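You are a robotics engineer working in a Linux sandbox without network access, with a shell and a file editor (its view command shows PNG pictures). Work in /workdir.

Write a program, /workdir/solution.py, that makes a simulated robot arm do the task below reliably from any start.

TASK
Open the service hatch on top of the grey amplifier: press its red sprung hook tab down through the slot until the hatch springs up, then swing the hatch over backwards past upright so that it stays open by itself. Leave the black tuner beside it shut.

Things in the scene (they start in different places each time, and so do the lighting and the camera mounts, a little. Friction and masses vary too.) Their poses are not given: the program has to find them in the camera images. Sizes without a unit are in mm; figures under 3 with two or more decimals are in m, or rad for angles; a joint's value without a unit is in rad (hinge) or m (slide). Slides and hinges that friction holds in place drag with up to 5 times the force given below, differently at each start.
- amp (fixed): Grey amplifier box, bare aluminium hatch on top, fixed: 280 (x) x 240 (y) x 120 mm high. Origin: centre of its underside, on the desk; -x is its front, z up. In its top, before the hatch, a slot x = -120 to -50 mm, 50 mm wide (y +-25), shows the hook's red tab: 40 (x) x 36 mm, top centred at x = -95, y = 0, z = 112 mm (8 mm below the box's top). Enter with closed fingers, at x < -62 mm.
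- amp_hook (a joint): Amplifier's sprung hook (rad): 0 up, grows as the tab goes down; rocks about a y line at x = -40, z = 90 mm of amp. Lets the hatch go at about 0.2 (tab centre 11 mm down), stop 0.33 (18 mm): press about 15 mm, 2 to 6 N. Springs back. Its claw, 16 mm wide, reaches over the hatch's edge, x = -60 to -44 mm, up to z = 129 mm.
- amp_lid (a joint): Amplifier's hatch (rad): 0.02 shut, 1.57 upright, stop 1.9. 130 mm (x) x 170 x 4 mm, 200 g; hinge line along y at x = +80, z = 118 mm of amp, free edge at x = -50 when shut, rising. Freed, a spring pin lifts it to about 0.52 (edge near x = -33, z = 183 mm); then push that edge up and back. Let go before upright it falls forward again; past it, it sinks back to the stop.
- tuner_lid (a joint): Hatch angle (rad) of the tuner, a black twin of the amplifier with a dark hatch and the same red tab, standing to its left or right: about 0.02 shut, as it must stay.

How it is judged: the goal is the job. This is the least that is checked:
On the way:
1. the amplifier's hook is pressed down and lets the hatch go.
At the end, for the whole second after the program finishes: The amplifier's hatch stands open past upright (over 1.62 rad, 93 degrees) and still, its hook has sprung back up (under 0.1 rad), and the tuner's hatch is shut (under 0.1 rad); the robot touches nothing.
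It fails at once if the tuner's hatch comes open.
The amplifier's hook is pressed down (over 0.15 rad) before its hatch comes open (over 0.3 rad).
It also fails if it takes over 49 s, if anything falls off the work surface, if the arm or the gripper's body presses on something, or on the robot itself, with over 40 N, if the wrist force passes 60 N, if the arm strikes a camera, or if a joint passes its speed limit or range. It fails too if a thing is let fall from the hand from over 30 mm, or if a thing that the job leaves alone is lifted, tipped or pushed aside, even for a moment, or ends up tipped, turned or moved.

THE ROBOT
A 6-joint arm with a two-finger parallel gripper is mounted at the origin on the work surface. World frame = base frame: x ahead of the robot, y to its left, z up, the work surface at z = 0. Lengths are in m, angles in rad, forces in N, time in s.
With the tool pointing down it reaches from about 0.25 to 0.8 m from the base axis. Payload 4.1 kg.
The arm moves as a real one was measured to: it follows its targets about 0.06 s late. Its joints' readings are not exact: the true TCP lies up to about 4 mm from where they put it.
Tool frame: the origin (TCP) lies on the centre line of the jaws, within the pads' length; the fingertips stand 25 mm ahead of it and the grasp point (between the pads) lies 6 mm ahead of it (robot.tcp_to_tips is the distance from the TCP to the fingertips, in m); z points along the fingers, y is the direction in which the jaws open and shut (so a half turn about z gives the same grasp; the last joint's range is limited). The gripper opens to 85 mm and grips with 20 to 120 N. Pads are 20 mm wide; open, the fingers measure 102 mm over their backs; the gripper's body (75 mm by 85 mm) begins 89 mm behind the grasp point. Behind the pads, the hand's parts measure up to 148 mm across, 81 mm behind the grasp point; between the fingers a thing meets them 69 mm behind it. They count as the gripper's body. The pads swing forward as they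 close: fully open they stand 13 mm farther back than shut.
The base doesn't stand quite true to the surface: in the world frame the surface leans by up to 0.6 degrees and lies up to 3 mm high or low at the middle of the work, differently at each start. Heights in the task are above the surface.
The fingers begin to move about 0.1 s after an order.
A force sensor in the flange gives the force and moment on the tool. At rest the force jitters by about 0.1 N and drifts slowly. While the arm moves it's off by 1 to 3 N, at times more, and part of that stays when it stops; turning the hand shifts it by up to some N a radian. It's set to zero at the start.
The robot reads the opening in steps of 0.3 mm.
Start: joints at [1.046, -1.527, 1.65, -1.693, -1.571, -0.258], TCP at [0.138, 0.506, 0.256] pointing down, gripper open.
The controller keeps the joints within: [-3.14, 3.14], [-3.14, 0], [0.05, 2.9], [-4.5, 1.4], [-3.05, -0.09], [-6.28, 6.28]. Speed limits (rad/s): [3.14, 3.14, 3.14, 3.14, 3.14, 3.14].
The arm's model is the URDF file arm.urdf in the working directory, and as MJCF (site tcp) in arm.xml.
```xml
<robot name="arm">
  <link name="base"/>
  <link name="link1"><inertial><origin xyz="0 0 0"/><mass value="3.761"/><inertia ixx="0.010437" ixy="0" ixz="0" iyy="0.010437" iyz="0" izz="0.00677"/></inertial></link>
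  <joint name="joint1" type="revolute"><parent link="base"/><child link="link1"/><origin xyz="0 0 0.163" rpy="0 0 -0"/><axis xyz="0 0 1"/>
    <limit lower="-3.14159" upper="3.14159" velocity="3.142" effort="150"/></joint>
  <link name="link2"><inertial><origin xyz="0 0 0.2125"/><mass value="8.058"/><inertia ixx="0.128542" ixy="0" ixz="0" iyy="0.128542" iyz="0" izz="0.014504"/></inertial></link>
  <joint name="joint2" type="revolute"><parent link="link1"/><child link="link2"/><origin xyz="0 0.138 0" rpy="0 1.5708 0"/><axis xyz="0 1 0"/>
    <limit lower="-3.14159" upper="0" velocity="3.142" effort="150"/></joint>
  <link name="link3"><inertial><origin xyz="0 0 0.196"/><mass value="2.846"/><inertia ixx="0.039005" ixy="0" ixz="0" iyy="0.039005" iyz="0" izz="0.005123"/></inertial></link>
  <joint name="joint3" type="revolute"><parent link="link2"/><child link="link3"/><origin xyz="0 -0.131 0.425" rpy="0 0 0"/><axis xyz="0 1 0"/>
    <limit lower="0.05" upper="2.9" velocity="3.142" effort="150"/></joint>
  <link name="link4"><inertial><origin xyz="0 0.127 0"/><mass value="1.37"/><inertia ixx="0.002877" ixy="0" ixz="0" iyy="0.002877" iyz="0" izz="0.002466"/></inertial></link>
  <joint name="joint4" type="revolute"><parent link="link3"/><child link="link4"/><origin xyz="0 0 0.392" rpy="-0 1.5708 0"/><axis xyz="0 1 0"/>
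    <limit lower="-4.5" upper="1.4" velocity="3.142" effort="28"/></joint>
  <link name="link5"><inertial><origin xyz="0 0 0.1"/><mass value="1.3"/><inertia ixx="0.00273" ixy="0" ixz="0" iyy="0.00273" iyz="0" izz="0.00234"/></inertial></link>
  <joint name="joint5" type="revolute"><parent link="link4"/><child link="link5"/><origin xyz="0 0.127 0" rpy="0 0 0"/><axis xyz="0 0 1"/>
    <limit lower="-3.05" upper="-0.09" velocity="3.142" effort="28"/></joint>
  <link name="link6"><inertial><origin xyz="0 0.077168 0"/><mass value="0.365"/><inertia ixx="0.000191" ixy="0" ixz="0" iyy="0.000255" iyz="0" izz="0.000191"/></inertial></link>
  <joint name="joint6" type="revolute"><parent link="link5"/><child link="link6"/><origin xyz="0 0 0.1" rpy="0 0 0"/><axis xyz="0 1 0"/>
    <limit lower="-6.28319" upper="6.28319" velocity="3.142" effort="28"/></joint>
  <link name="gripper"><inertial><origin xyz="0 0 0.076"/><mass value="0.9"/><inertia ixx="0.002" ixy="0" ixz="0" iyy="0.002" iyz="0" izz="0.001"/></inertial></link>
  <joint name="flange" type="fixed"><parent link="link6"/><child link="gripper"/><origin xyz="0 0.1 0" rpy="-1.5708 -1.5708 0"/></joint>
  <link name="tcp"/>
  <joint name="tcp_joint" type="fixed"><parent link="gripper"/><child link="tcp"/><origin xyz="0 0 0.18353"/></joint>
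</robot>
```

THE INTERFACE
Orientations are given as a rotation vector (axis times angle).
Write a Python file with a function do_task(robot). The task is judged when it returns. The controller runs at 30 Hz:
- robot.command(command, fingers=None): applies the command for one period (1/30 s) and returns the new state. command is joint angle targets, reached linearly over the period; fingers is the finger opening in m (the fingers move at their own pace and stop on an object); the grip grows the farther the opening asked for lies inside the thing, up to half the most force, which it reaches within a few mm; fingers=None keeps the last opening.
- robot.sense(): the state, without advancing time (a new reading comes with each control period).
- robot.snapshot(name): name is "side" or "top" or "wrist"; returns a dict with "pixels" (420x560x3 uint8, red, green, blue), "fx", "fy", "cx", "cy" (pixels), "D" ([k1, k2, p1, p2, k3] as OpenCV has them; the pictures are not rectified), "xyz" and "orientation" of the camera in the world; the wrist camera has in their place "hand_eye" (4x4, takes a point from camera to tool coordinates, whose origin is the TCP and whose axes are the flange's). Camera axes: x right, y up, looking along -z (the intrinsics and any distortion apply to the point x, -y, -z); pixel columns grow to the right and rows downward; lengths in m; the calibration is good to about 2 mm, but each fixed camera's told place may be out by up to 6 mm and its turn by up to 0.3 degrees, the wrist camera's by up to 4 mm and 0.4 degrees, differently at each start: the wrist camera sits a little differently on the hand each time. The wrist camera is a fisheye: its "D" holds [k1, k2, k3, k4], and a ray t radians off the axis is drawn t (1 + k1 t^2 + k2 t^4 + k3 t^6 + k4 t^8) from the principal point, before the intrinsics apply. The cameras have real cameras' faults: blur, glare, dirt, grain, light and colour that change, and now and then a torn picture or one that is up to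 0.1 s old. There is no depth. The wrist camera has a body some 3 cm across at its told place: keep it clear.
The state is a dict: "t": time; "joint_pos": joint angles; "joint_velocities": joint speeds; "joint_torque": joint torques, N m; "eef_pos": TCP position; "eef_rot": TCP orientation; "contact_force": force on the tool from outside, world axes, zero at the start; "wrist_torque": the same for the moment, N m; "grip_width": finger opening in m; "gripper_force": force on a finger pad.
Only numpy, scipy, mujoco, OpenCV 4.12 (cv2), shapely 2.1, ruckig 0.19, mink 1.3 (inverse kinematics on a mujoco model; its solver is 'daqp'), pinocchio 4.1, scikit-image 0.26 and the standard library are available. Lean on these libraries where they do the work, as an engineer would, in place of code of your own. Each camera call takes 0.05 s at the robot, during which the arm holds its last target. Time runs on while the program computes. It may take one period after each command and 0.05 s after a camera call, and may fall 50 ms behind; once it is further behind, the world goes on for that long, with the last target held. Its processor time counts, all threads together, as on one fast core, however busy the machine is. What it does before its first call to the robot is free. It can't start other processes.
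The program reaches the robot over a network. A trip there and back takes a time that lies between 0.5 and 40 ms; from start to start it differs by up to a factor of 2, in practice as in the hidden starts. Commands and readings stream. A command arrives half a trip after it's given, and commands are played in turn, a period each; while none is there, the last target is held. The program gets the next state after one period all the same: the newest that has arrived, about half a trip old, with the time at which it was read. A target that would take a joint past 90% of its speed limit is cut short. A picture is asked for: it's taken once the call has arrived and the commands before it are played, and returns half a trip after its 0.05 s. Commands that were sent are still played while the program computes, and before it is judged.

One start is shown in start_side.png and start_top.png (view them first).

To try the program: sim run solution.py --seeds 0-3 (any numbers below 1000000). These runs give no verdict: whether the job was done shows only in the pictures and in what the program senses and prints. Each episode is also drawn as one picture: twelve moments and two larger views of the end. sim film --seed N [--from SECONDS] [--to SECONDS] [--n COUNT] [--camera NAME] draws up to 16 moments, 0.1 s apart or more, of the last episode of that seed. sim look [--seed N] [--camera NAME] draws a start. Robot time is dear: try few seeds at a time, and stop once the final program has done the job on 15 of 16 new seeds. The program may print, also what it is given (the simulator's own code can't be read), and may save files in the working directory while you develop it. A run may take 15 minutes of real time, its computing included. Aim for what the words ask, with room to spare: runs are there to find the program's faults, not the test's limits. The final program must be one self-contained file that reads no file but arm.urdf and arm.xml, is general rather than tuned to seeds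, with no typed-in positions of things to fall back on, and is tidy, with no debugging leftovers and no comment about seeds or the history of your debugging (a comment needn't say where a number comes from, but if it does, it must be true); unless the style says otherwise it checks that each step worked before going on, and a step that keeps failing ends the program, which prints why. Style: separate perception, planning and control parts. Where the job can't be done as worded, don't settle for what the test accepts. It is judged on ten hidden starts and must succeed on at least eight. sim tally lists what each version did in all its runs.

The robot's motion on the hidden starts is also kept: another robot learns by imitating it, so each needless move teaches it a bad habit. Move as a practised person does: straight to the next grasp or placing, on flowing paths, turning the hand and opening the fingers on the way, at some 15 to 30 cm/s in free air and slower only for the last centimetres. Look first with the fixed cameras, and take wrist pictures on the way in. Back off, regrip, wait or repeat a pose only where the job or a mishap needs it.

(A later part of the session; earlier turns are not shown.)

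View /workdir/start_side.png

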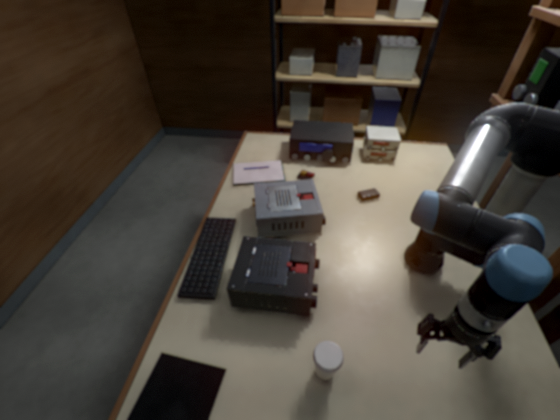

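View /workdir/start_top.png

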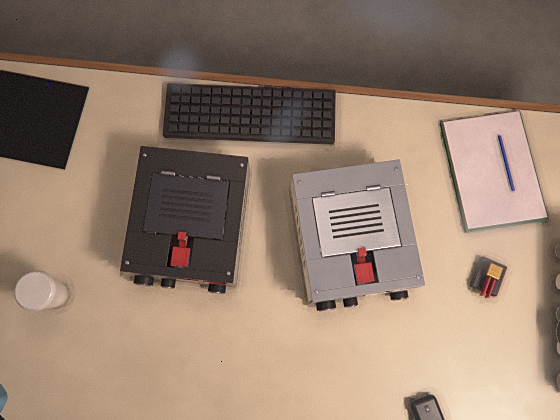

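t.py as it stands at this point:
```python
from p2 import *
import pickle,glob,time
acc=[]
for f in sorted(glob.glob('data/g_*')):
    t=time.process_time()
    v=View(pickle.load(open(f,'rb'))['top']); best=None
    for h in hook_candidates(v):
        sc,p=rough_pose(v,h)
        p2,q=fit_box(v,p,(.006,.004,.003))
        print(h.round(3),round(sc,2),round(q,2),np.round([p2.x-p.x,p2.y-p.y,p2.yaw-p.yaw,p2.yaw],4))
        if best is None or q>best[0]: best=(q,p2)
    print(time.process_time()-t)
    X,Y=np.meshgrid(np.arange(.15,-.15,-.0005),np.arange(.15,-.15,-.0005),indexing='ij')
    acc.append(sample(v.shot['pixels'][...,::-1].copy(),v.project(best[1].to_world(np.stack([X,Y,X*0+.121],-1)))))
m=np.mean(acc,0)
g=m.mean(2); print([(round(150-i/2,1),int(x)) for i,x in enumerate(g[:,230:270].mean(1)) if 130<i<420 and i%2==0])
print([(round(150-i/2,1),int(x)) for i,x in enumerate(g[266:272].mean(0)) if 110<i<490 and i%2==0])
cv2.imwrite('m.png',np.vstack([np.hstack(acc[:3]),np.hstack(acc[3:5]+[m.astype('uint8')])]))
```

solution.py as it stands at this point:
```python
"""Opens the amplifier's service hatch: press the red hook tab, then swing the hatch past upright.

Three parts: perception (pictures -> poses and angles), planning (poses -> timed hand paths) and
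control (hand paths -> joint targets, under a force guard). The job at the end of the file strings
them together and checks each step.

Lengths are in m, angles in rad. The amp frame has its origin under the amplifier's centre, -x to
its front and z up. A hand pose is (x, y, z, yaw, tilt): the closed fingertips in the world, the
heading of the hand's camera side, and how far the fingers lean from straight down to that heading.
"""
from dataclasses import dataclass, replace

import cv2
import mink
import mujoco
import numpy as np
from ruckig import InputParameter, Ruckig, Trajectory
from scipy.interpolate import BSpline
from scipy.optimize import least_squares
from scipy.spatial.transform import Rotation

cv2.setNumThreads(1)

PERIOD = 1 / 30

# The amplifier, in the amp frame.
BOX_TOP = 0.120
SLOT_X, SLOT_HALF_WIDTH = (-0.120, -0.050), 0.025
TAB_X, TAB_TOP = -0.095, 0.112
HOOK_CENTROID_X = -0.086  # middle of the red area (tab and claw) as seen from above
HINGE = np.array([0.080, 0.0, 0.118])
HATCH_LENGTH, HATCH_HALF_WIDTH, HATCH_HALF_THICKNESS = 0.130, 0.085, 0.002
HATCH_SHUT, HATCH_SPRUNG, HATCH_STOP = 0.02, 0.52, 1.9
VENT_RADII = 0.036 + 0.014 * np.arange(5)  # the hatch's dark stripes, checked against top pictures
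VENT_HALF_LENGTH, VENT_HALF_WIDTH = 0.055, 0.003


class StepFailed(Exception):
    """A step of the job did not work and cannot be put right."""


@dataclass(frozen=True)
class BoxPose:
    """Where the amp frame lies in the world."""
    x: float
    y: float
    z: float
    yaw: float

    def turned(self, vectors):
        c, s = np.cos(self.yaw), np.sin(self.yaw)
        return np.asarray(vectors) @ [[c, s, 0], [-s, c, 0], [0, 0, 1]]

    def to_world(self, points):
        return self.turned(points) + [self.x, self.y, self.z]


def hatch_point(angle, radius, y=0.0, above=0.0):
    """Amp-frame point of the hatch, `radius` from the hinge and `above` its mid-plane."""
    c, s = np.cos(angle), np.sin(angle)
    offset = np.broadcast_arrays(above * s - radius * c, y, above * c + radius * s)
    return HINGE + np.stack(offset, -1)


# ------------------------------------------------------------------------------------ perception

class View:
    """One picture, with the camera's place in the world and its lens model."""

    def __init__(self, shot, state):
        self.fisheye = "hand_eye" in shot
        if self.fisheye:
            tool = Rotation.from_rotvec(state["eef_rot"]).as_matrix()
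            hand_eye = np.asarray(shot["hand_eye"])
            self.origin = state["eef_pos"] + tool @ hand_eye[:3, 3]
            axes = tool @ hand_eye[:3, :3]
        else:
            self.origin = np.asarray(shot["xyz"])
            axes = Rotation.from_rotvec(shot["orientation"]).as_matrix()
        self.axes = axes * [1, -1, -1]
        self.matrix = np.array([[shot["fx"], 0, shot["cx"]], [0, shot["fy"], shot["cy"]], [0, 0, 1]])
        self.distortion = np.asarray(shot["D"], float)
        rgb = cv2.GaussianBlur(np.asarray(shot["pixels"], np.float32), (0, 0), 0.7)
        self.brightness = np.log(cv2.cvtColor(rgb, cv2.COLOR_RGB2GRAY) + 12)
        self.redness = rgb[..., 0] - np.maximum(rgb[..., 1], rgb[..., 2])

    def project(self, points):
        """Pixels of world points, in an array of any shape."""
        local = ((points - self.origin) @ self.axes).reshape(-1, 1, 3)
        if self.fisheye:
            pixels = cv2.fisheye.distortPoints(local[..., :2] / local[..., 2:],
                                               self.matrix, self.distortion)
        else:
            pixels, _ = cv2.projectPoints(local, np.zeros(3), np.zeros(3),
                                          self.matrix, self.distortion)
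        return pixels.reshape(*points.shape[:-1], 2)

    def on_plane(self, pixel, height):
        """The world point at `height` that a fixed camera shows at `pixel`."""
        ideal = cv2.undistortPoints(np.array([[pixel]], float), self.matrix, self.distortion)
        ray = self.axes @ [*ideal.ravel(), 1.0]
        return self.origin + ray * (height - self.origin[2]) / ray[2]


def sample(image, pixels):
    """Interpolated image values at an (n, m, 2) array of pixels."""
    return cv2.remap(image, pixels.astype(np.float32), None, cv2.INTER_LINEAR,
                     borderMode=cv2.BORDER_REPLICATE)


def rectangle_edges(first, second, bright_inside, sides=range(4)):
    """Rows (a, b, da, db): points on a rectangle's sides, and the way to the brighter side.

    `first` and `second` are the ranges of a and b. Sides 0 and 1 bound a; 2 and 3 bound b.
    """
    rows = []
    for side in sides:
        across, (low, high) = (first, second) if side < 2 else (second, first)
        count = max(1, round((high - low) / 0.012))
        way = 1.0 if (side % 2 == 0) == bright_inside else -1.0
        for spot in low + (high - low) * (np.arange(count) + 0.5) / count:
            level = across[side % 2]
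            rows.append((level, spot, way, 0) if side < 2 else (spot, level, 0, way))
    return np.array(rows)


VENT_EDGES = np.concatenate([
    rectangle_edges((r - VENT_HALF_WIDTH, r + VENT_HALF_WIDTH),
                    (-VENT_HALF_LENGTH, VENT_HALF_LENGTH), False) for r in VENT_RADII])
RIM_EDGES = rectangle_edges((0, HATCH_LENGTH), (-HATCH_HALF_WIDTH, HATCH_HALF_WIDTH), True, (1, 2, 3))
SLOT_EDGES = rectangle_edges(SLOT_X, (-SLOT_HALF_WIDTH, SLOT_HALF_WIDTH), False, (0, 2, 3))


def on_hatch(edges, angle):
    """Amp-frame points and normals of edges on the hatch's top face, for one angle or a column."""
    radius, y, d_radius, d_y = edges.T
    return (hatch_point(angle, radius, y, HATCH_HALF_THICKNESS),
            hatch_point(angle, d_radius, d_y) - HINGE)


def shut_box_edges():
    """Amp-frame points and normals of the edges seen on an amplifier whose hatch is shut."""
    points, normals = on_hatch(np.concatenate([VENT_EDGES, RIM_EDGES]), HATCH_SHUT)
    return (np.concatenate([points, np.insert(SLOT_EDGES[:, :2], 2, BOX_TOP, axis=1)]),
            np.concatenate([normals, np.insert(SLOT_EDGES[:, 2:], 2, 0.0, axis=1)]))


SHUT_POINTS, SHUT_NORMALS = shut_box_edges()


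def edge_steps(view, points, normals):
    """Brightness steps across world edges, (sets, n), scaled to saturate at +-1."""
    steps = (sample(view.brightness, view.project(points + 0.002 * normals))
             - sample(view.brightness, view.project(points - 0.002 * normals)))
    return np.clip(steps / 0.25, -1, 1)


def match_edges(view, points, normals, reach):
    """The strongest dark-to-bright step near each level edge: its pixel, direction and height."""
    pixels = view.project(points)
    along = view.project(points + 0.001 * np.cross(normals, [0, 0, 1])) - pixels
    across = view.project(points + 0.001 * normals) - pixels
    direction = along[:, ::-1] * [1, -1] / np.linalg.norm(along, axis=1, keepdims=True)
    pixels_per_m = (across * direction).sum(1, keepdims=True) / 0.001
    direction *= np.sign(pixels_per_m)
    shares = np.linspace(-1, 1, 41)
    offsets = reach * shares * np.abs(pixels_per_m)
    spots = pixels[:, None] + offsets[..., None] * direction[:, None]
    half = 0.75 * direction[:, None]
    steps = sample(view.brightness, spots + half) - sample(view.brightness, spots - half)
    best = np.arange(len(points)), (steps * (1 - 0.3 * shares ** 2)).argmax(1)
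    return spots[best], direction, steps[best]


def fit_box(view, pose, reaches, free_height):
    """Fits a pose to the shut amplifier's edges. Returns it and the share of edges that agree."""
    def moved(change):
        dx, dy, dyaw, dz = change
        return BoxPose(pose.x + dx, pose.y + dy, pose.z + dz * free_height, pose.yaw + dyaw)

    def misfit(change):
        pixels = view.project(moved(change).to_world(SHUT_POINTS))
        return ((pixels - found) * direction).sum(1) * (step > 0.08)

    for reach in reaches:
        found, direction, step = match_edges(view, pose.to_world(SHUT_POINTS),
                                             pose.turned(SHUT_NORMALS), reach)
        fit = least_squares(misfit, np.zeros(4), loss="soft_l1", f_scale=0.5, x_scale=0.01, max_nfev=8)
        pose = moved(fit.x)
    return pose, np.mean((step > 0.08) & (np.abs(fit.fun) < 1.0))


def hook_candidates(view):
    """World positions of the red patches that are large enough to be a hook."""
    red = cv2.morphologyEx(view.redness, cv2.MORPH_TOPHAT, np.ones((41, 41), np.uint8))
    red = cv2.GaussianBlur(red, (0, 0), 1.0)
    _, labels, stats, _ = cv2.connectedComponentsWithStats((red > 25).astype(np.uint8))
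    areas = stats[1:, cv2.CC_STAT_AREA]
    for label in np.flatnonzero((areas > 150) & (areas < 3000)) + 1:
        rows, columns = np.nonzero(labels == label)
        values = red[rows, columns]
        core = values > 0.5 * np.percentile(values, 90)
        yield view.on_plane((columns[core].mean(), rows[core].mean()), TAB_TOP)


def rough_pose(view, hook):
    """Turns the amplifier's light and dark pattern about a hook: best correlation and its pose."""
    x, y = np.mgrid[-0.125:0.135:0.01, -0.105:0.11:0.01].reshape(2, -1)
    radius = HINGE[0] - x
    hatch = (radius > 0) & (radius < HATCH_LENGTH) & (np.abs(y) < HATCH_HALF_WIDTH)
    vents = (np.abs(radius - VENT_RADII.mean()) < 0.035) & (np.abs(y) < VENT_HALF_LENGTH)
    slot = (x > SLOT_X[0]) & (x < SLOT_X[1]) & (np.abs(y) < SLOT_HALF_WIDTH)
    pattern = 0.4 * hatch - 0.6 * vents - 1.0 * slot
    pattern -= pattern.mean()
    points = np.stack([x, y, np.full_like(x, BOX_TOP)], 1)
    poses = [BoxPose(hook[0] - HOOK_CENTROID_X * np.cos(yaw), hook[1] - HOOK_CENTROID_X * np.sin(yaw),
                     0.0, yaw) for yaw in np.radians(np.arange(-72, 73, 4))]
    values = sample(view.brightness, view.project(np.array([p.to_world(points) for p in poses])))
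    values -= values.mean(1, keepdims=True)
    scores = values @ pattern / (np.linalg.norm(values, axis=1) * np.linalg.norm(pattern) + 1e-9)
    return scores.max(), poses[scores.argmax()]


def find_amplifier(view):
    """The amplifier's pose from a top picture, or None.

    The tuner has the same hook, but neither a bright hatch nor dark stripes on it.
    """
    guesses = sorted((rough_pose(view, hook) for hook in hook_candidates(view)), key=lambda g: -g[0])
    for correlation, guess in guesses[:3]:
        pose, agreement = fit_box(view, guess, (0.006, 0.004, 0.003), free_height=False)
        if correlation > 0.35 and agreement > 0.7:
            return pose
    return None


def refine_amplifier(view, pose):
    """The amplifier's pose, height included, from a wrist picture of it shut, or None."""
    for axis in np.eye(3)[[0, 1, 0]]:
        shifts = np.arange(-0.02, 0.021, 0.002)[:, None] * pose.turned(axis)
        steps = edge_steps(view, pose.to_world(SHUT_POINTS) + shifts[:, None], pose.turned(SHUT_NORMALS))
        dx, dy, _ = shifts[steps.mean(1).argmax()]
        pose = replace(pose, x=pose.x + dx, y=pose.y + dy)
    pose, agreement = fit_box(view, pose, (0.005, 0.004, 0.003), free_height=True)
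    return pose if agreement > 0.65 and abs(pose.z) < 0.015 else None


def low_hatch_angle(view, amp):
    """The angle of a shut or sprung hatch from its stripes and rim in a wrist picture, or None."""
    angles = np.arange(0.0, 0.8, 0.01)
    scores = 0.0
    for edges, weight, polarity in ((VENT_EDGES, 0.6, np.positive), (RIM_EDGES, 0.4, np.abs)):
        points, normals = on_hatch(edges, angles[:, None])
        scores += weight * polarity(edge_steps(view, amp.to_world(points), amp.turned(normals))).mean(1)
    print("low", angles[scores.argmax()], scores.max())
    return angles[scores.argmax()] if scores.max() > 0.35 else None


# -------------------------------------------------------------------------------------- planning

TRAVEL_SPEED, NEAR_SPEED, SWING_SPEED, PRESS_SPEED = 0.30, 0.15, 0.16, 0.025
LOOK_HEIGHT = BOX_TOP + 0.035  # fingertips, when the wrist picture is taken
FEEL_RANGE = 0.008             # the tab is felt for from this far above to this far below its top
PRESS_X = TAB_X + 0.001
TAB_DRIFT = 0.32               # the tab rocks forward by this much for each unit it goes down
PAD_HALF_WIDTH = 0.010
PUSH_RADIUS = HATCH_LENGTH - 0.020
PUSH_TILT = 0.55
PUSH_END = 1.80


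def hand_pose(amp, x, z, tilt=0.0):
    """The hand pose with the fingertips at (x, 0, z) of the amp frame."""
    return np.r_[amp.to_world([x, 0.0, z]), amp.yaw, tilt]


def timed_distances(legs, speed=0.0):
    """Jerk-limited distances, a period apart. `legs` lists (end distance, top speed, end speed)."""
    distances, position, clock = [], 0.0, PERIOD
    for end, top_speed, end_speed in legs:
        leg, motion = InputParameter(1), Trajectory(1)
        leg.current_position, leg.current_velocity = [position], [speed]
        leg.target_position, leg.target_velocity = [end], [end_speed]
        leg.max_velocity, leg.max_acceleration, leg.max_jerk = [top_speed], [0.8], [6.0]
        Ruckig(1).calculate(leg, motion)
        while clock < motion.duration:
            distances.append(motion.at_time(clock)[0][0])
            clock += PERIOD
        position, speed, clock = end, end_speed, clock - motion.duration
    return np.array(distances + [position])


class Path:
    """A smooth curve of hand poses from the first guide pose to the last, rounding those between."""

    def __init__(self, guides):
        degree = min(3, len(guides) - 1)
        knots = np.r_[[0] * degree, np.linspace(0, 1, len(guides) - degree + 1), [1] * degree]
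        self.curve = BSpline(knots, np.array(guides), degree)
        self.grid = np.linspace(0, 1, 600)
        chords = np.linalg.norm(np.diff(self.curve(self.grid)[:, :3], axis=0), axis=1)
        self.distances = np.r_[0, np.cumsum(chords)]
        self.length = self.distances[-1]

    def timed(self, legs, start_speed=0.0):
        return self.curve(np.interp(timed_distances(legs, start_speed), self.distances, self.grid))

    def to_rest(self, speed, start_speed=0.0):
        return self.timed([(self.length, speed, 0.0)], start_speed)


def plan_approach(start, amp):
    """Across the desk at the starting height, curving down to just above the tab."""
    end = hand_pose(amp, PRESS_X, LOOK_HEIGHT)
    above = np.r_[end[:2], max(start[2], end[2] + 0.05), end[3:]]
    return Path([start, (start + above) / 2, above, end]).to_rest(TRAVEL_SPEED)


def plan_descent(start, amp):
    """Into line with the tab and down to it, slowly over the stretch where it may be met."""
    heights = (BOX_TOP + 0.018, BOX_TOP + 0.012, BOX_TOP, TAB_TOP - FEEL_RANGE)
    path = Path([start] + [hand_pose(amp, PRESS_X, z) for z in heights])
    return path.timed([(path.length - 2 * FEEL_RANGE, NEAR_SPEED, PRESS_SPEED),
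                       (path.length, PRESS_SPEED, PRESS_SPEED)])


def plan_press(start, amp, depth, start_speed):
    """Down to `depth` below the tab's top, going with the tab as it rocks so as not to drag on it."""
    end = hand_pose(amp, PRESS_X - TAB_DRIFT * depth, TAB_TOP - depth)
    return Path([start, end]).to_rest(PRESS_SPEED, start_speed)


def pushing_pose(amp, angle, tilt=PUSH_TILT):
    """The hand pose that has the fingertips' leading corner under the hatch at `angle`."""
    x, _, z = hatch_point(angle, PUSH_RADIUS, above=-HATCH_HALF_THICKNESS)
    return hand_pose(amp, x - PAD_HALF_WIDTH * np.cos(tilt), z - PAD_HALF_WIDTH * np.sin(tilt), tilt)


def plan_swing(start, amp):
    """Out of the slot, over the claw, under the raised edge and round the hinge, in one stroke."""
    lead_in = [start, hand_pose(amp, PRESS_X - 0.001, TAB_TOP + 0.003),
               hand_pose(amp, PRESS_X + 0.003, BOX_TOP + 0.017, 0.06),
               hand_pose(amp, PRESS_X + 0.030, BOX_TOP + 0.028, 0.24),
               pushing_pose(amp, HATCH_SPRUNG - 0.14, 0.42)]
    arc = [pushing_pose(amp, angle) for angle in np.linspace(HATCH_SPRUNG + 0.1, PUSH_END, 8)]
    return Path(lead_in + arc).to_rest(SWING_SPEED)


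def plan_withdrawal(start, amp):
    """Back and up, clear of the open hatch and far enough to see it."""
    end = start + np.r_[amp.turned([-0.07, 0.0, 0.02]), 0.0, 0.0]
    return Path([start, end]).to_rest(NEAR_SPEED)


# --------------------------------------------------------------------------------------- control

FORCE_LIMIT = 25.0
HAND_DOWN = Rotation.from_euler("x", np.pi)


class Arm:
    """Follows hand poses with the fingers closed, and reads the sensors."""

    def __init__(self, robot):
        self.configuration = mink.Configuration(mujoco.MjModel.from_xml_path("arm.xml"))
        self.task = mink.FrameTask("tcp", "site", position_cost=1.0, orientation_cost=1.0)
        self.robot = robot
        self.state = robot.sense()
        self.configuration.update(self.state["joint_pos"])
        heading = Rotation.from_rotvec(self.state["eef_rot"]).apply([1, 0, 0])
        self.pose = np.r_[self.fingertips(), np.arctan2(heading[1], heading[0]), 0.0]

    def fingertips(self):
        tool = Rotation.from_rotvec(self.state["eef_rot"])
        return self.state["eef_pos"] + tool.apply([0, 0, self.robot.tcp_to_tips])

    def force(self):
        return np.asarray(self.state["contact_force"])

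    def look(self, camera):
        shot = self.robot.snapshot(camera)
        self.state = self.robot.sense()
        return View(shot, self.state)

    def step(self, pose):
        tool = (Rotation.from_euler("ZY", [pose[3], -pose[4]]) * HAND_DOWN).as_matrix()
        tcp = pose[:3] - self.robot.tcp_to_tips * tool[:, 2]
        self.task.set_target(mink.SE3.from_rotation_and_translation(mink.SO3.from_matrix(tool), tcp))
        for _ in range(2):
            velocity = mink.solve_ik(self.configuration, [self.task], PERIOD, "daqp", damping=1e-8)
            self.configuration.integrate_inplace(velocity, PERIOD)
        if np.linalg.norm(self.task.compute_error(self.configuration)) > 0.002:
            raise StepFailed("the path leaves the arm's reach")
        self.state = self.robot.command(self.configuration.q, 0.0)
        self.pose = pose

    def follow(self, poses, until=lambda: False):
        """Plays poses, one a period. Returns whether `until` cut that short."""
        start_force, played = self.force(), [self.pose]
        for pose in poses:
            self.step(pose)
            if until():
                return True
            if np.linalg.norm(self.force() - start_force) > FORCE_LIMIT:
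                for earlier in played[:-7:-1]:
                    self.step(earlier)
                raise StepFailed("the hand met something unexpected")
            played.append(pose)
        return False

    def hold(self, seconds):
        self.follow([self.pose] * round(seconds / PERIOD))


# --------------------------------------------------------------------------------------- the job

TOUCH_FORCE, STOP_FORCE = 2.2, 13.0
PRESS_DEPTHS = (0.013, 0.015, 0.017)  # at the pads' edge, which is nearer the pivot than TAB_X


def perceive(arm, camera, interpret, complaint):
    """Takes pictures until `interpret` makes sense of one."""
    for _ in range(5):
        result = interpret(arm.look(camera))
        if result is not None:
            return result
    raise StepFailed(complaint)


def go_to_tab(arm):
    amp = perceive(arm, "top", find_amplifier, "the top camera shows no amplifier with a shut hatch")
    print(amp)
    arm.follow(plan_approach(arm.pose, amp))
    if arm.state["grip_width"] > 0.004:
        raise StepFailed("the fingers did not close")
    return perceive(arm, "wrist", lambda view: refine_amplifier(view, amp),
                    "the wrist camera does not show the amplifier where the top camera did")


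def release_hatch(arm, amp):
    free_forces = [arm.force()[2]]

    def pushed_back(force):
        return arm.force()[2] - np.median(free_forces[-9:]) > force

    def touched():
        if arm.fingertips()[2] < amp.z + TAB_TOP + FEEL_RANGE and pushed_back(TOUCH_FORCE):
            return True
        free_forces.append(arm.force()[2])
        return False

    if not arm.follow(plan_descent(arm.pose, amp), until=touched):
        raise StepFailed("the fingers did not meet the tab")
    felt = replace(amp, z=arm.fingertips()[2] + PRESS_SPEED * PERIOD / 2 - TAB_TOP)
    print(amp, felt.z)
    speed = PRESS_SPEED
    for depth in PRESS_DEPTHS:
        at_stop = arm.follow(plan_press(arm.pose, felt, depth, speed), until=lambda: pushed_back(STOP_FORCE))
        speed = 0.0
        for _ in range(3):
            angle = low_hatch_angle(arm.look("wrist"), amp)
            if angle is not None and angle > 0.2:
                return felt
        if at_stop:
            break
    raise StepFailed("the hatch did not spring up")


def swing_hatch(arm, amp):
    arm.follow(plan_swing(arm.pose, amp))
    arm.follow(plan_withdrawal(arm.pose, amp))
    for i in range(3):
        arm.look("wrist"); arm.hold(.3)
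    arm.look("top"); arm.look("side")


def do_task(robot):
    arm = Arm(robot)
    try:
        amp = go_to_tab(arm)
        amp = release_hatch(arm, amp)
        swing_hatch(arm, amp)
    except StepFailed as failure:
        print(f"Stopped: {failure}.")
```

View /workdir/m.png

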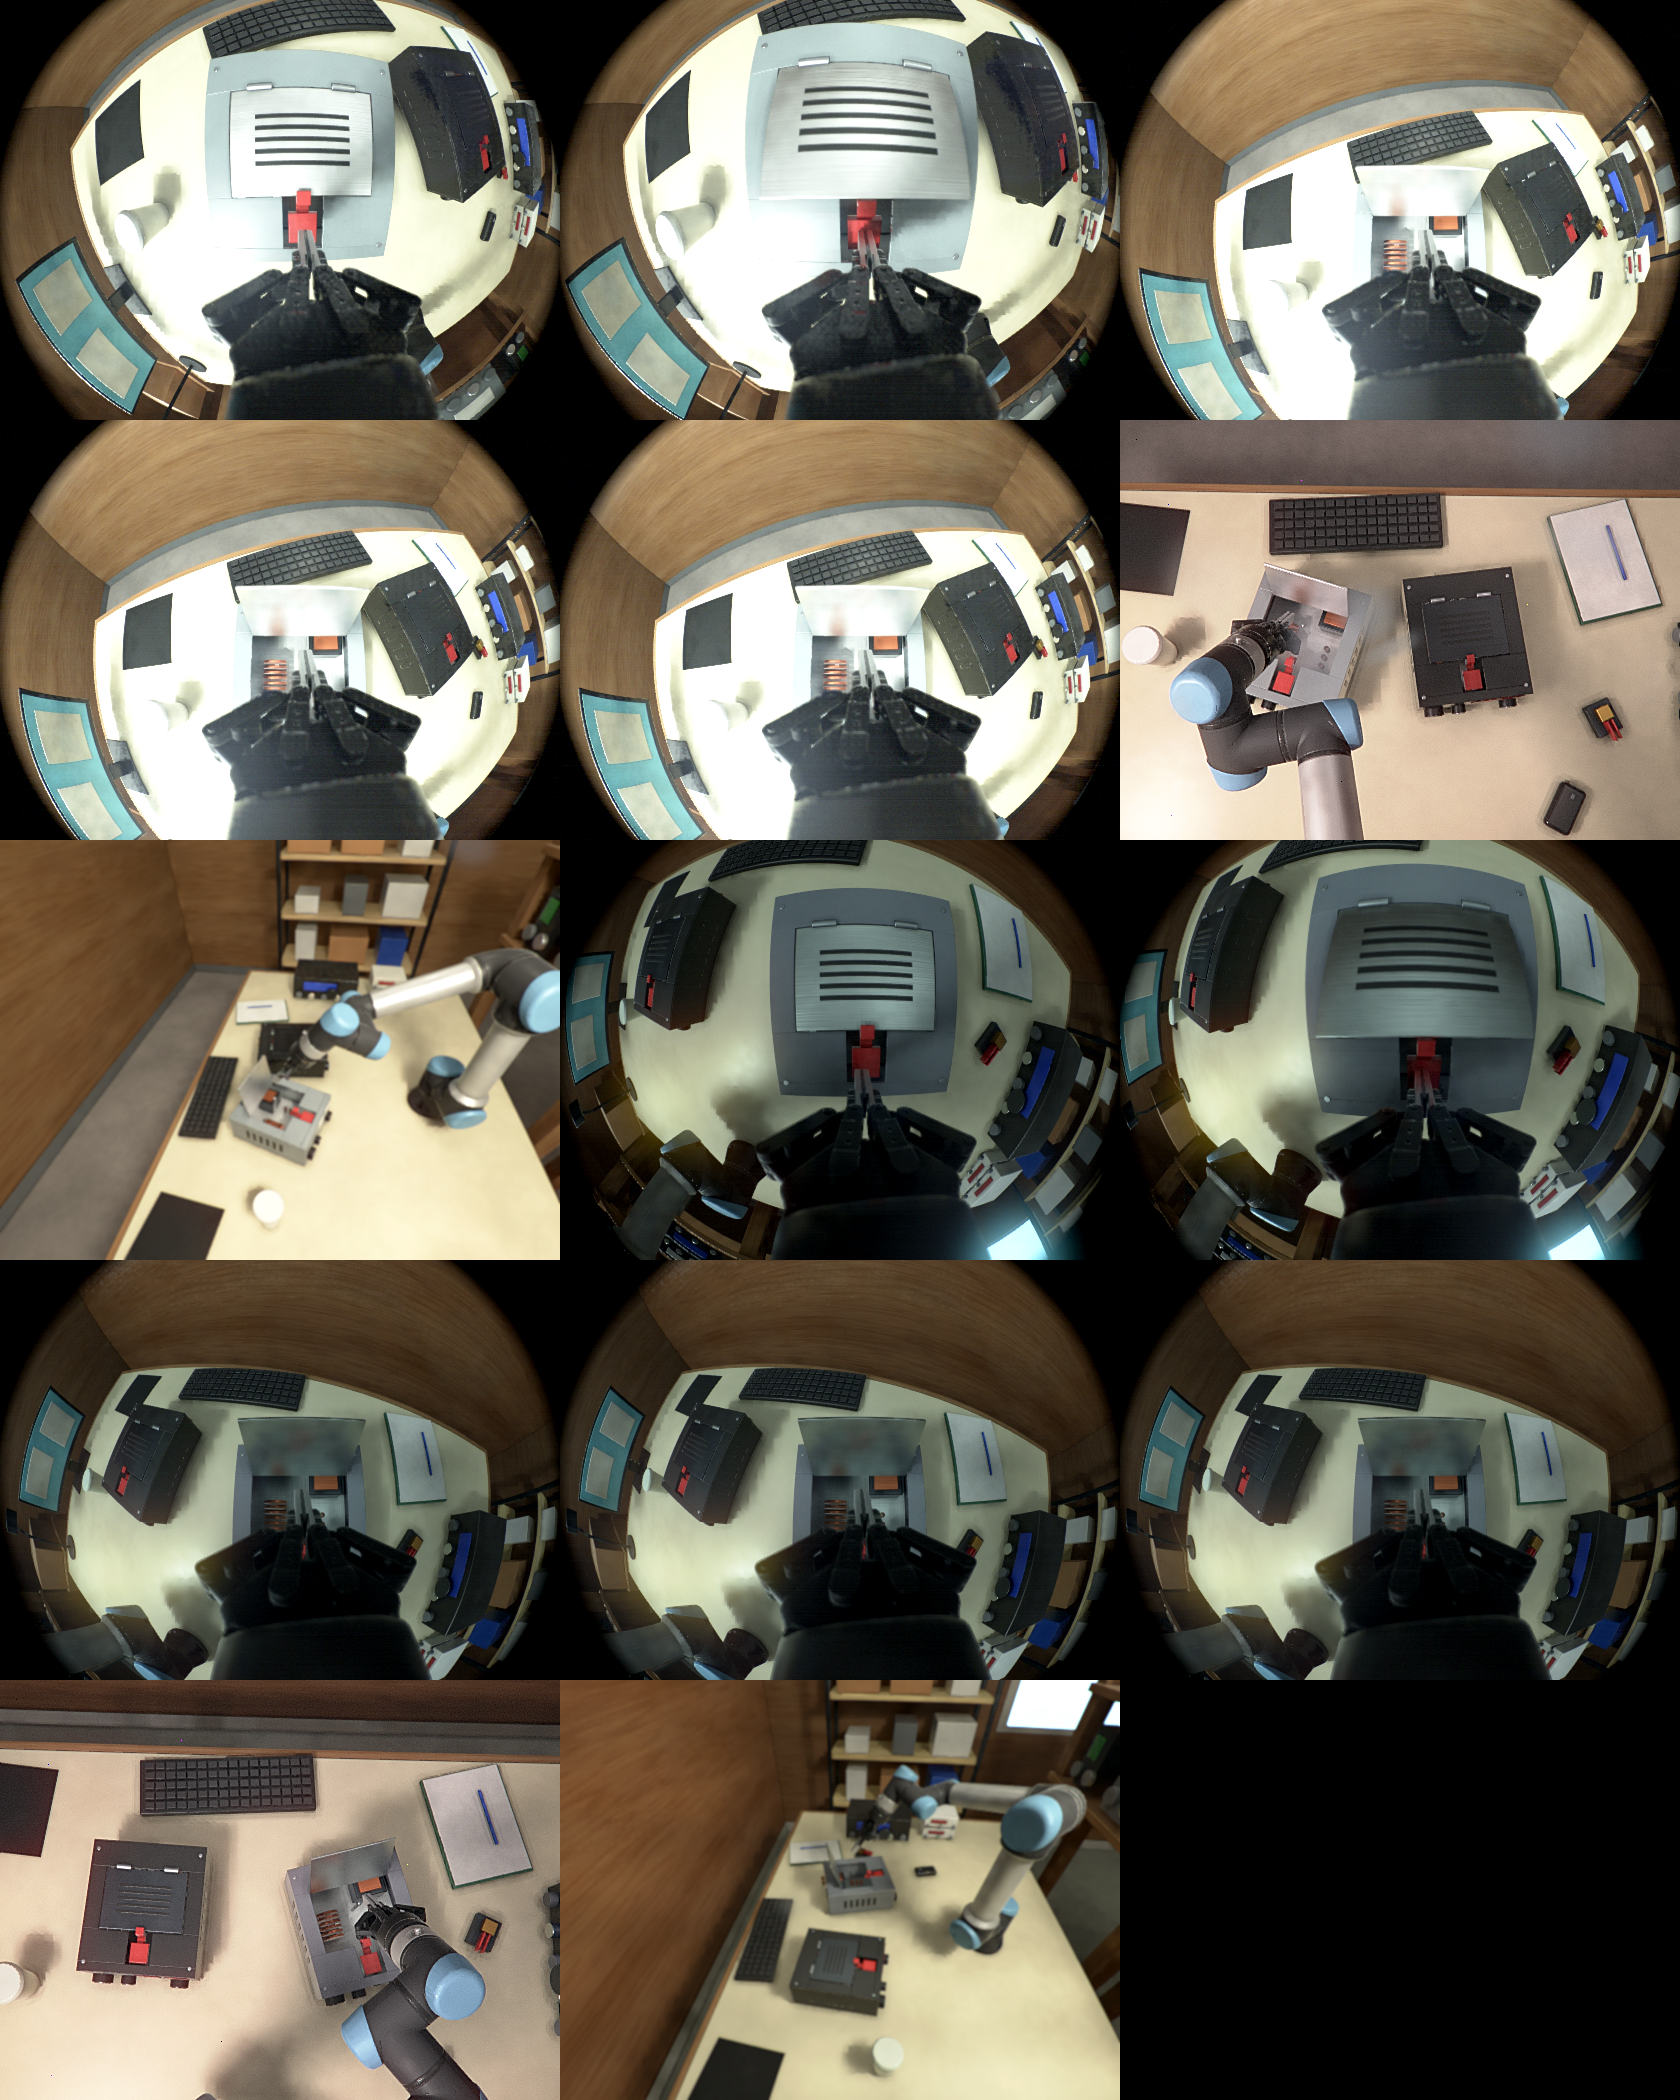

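```bash
cd /workdir; python - <<'E'
s=open('solution.py').read()
a=s.index('def low_hatch_angle'); b=s.index('# -------------------------------------------------------------------------------------- planning')
s=s[:a]+'''def low_hatch_angle(view, amp):
    """The angle of a shut or sprung hatch from its stripes and rim in a wrist picture, or None."""
    angles = np.arange(0.0, 0.8, 0.01)
    scores = 0.0
    for edges, weight, polarity in ((VENT_EDGES, 0.6, np.positive), (RIM_EDGES, 0.4, np.abs)):
        points, normals = on_hatch(edges, angles[:, None])
        scores += weight * polarity(edge_steps(view, amp.to_world(points), amp.turned(normals))).mean(1)
    return angles[scores.argmax()] if scores.max() > 0.35 else None


def rim_scores(view, amp, angles):
    """For each hatch angle, how clearly the picture shows the rim: free edge and both sides.

    The hatch mirrors its surroundings, so its rim may be lighter or darker than what lies behind.
    """
    points, normals = on_hatch(RIM_EDGES, angles[:, None])
    pixels = view.project(amp.to_world(points))
    along = view.project(amp.to_world(points + 0.001 * np.cross(normals, face_normal(angles)))) - pixels
    across = along[..., ::-1] * [1, -1] / np.linalg.norm(along, axis=-1, keepdims=True)
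    profile = np.array([sample(view.brightness, pixels + k * across) for k in range(-2, 3)])
    steps = np.clip(np.abs(profile[2:] - profile[:-2]) / 0.15, 0, 1)
    free_edge = RIM_EDGES[:, 2] != 0
    sides = [free_edge, RIM_EDGES[:, 3] > 0, RIM_EDGES[:, 3] < 0]
    return np.mean([steps[1][:, free_edge].mean(1)] + [steps[..., side].mean(2).max(0) for side in sides], 0)


def face_normal(angles):
    return hatch_point(angles[:, None], 0.0, above=1.0) - HINGE


'''+s[b:]
open('solution.py','w').write(s)
E
cat > t.py <<'E'
from solution import *
import pickle,glob,sys
np.set_printoptions(precision=2,suppress=True,linewidth=220)
A=np.arange(0,2.05,.01)
for f in sorted(glob.glob('data/r_*'))[-2:]:
    S=pickle.load(open(f,'rb'))['shots']; V=[(n,View(r,s)) for n,r,s in S]
    top=find_amplifier(V[0][1]); w=refine_amplifier(V[1][1],top)
    for n,v in V:
        if n=='side': continue
        sc=rim_scores(v,top if n=='top' else w,A); i=sc.argmax()
        print(n,A[i].round(2),sc[i].round(2),'other',sc[abs(A-A[i])>.15].max().round(2),'med',np.median(sc).round(2),sc[180:200])
E
python t.py
```

```text
top 0.0 0.97 other 0.81 med 0.42 [0.46 0.34 0.25 0.22 0.21 0.2  0.19 0.17 0.16 0.17 0.19 0.2  0.21 0.21 0.21 0.21 0.22 0.21 0.23 0.21]
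wrist 0.06 0.91 other 0.59 med 0.3 [0.32 0.3  0.28 0.29 0.27 0.25 0.24 0.21 0.19 0.18 0.18 0.18 0.17 0.17 0.18 0.16 0.17 0.16 0.16 0.17]
wrist 0.28 0.63 other 0.49 med 0.25 [0.24 0.27 0.27 0.27 0.26 0.23 0.2  0.2  0.21 0.21 0.21 0.21 0.21 0.21 0.21 0.21 0.21 0.21 0.17 0.18]
wrist 0.0 0.73 other 0.67 med 0.39 [0.48 0.47 0.47 0.45 0.43 0.42 0.4  0.39 0.39 0.37 0.38 0.4  0.35 0.41 0.39 0.38 0.4  0.38 0.36 0.39]
wrist 0.07 0.69 other 0.68 med 0.4 [0.5  0.48 0.46 0.45 0.43 0.42 0.41 0.38 0.41 0.37 0.38 0.4  0.37 0.4  0.39 0.39 0.39 0.41 0.37 0.4 ]
wrist 0.01 0.69 other 0.68 med 0.39 [0.5  0.47 0.46 0.45 0.43 0.42 0.42 0.39 0.42 0.37 0.37 0.4  0.37 0.39 0.38 0.38 0.38 0.37 0.36 0.4 ]
top 1.77 0.87 other 0.68 med 0.46 [0.75 0.59 0.54 0.43 0.42 0.4  0.4  0.38 0.35 0.34 0.35 0.37 0.39 0.39 0.39 0.39 0.39 0.38 0.37 0.34]
top 0.11 0.97 other 0.73 med 0.44 [0.25 0.23 0.23 0.21 0.18 0.15 0.13 0.11 0.11 0.1  0.11 0.12 0.12 0.13 0.13 0.13 0.12 0.13 0.14 0.16]
wrist 0.08 0.95 other 0.67 med 0.3 [0.21 0.21 0.2  0.2  0.18 0.18 0.18 0.19 0.19 0.18 0.17 0.16 0.16 0.17 0.18 0.19 0.2  0.2  0.21 0.19]
wrist 0.33 0.84 other 0.65 med 0.3 [0.25 0.26 0.27 0.24 0.21 0.24 0.21 0.18 0.22 0.2  0.17 0.19 0.18 0.18 0.23 0.24 0.21 0.24 0.23 0.23]
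wrist 1.9 0.85 other 0.75 med 0.4 [0.35 0.38 0.47 0.58 0.65 0.67 0.65 0.67 0.71 0.85 0.85 0.85 0.83 0.72 0.6  0.45 0.41 0.41 0.41 0.4 ]
wrist 1.89 0.87 other 0.82 med 0.4 [0.37 0.39 0.48 0.6  0.68 0.73 0.73 0.72 0.74 0.87 0.87 0.86 0.83 0.75 0.62 0.48 0.41 0.41 0.42 0.41]
wrist 1.89 0.88 other 0.68 med 0.4 [0.39 0.39 0.48 0.61 0.69 0.74 0.74 0.71 0.74 0.88 0.88 0.86 0.84 0.75 0.63 0.48 0.41 0.41 0.42 0.4 ]
top 1.85 0.82 other 0.75 med 0.52 [0.44 0.45 0.57 0.64 0.8  0.82 0.82 0.82 0.64 0.68 0.61 0.56 0.53 0.45 0.42 0.38 0.34 0.31 0.29 0.28]
```

```bash
cd /workdir; cat > t.py <<'E'
from solution import *
import pickle,glob,sys
out=[]
for f in sorted(glob.glob('data/r_*'))[-2:]:
    S=pickle.load(open(f,'rb'))['shots']; V=[(n,View(r,s),r) for n,r,s in S]
    top=find_amplifier(V[0][1]); w=refine_amplifier(V[1][1],top); row=[]
    for n,v,r in V[-3:]:
        p=w if n=='wrist' else top
        c=v.project(p.to_world(hatch_point(1.8,.06)[None]))[0].astype(int)-[80,70]
        im=cv2.resize(r['pixels'][c[1]:c[1]+140,c[0]:c[0]+160,::-1],None,fx=4,fy=4,interpolation=cv2.INTER_CUBIC)
        for a,col in((1.9,(0,0,255)),(1.75,(0,200,0))):
            for u in v.project(p.to_world(on_hatch(RIM_EDGES,a)[0])): cv2.circle(im,tuple(((u-c+.5)*4).astype(int).tolist()),2,col,-1)
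        row.append(im)
    out.append(np.hstack(row))
cv2.imwrite('m.png',np.vstack(out))
E
python t.py
```

View /workdir/m.png

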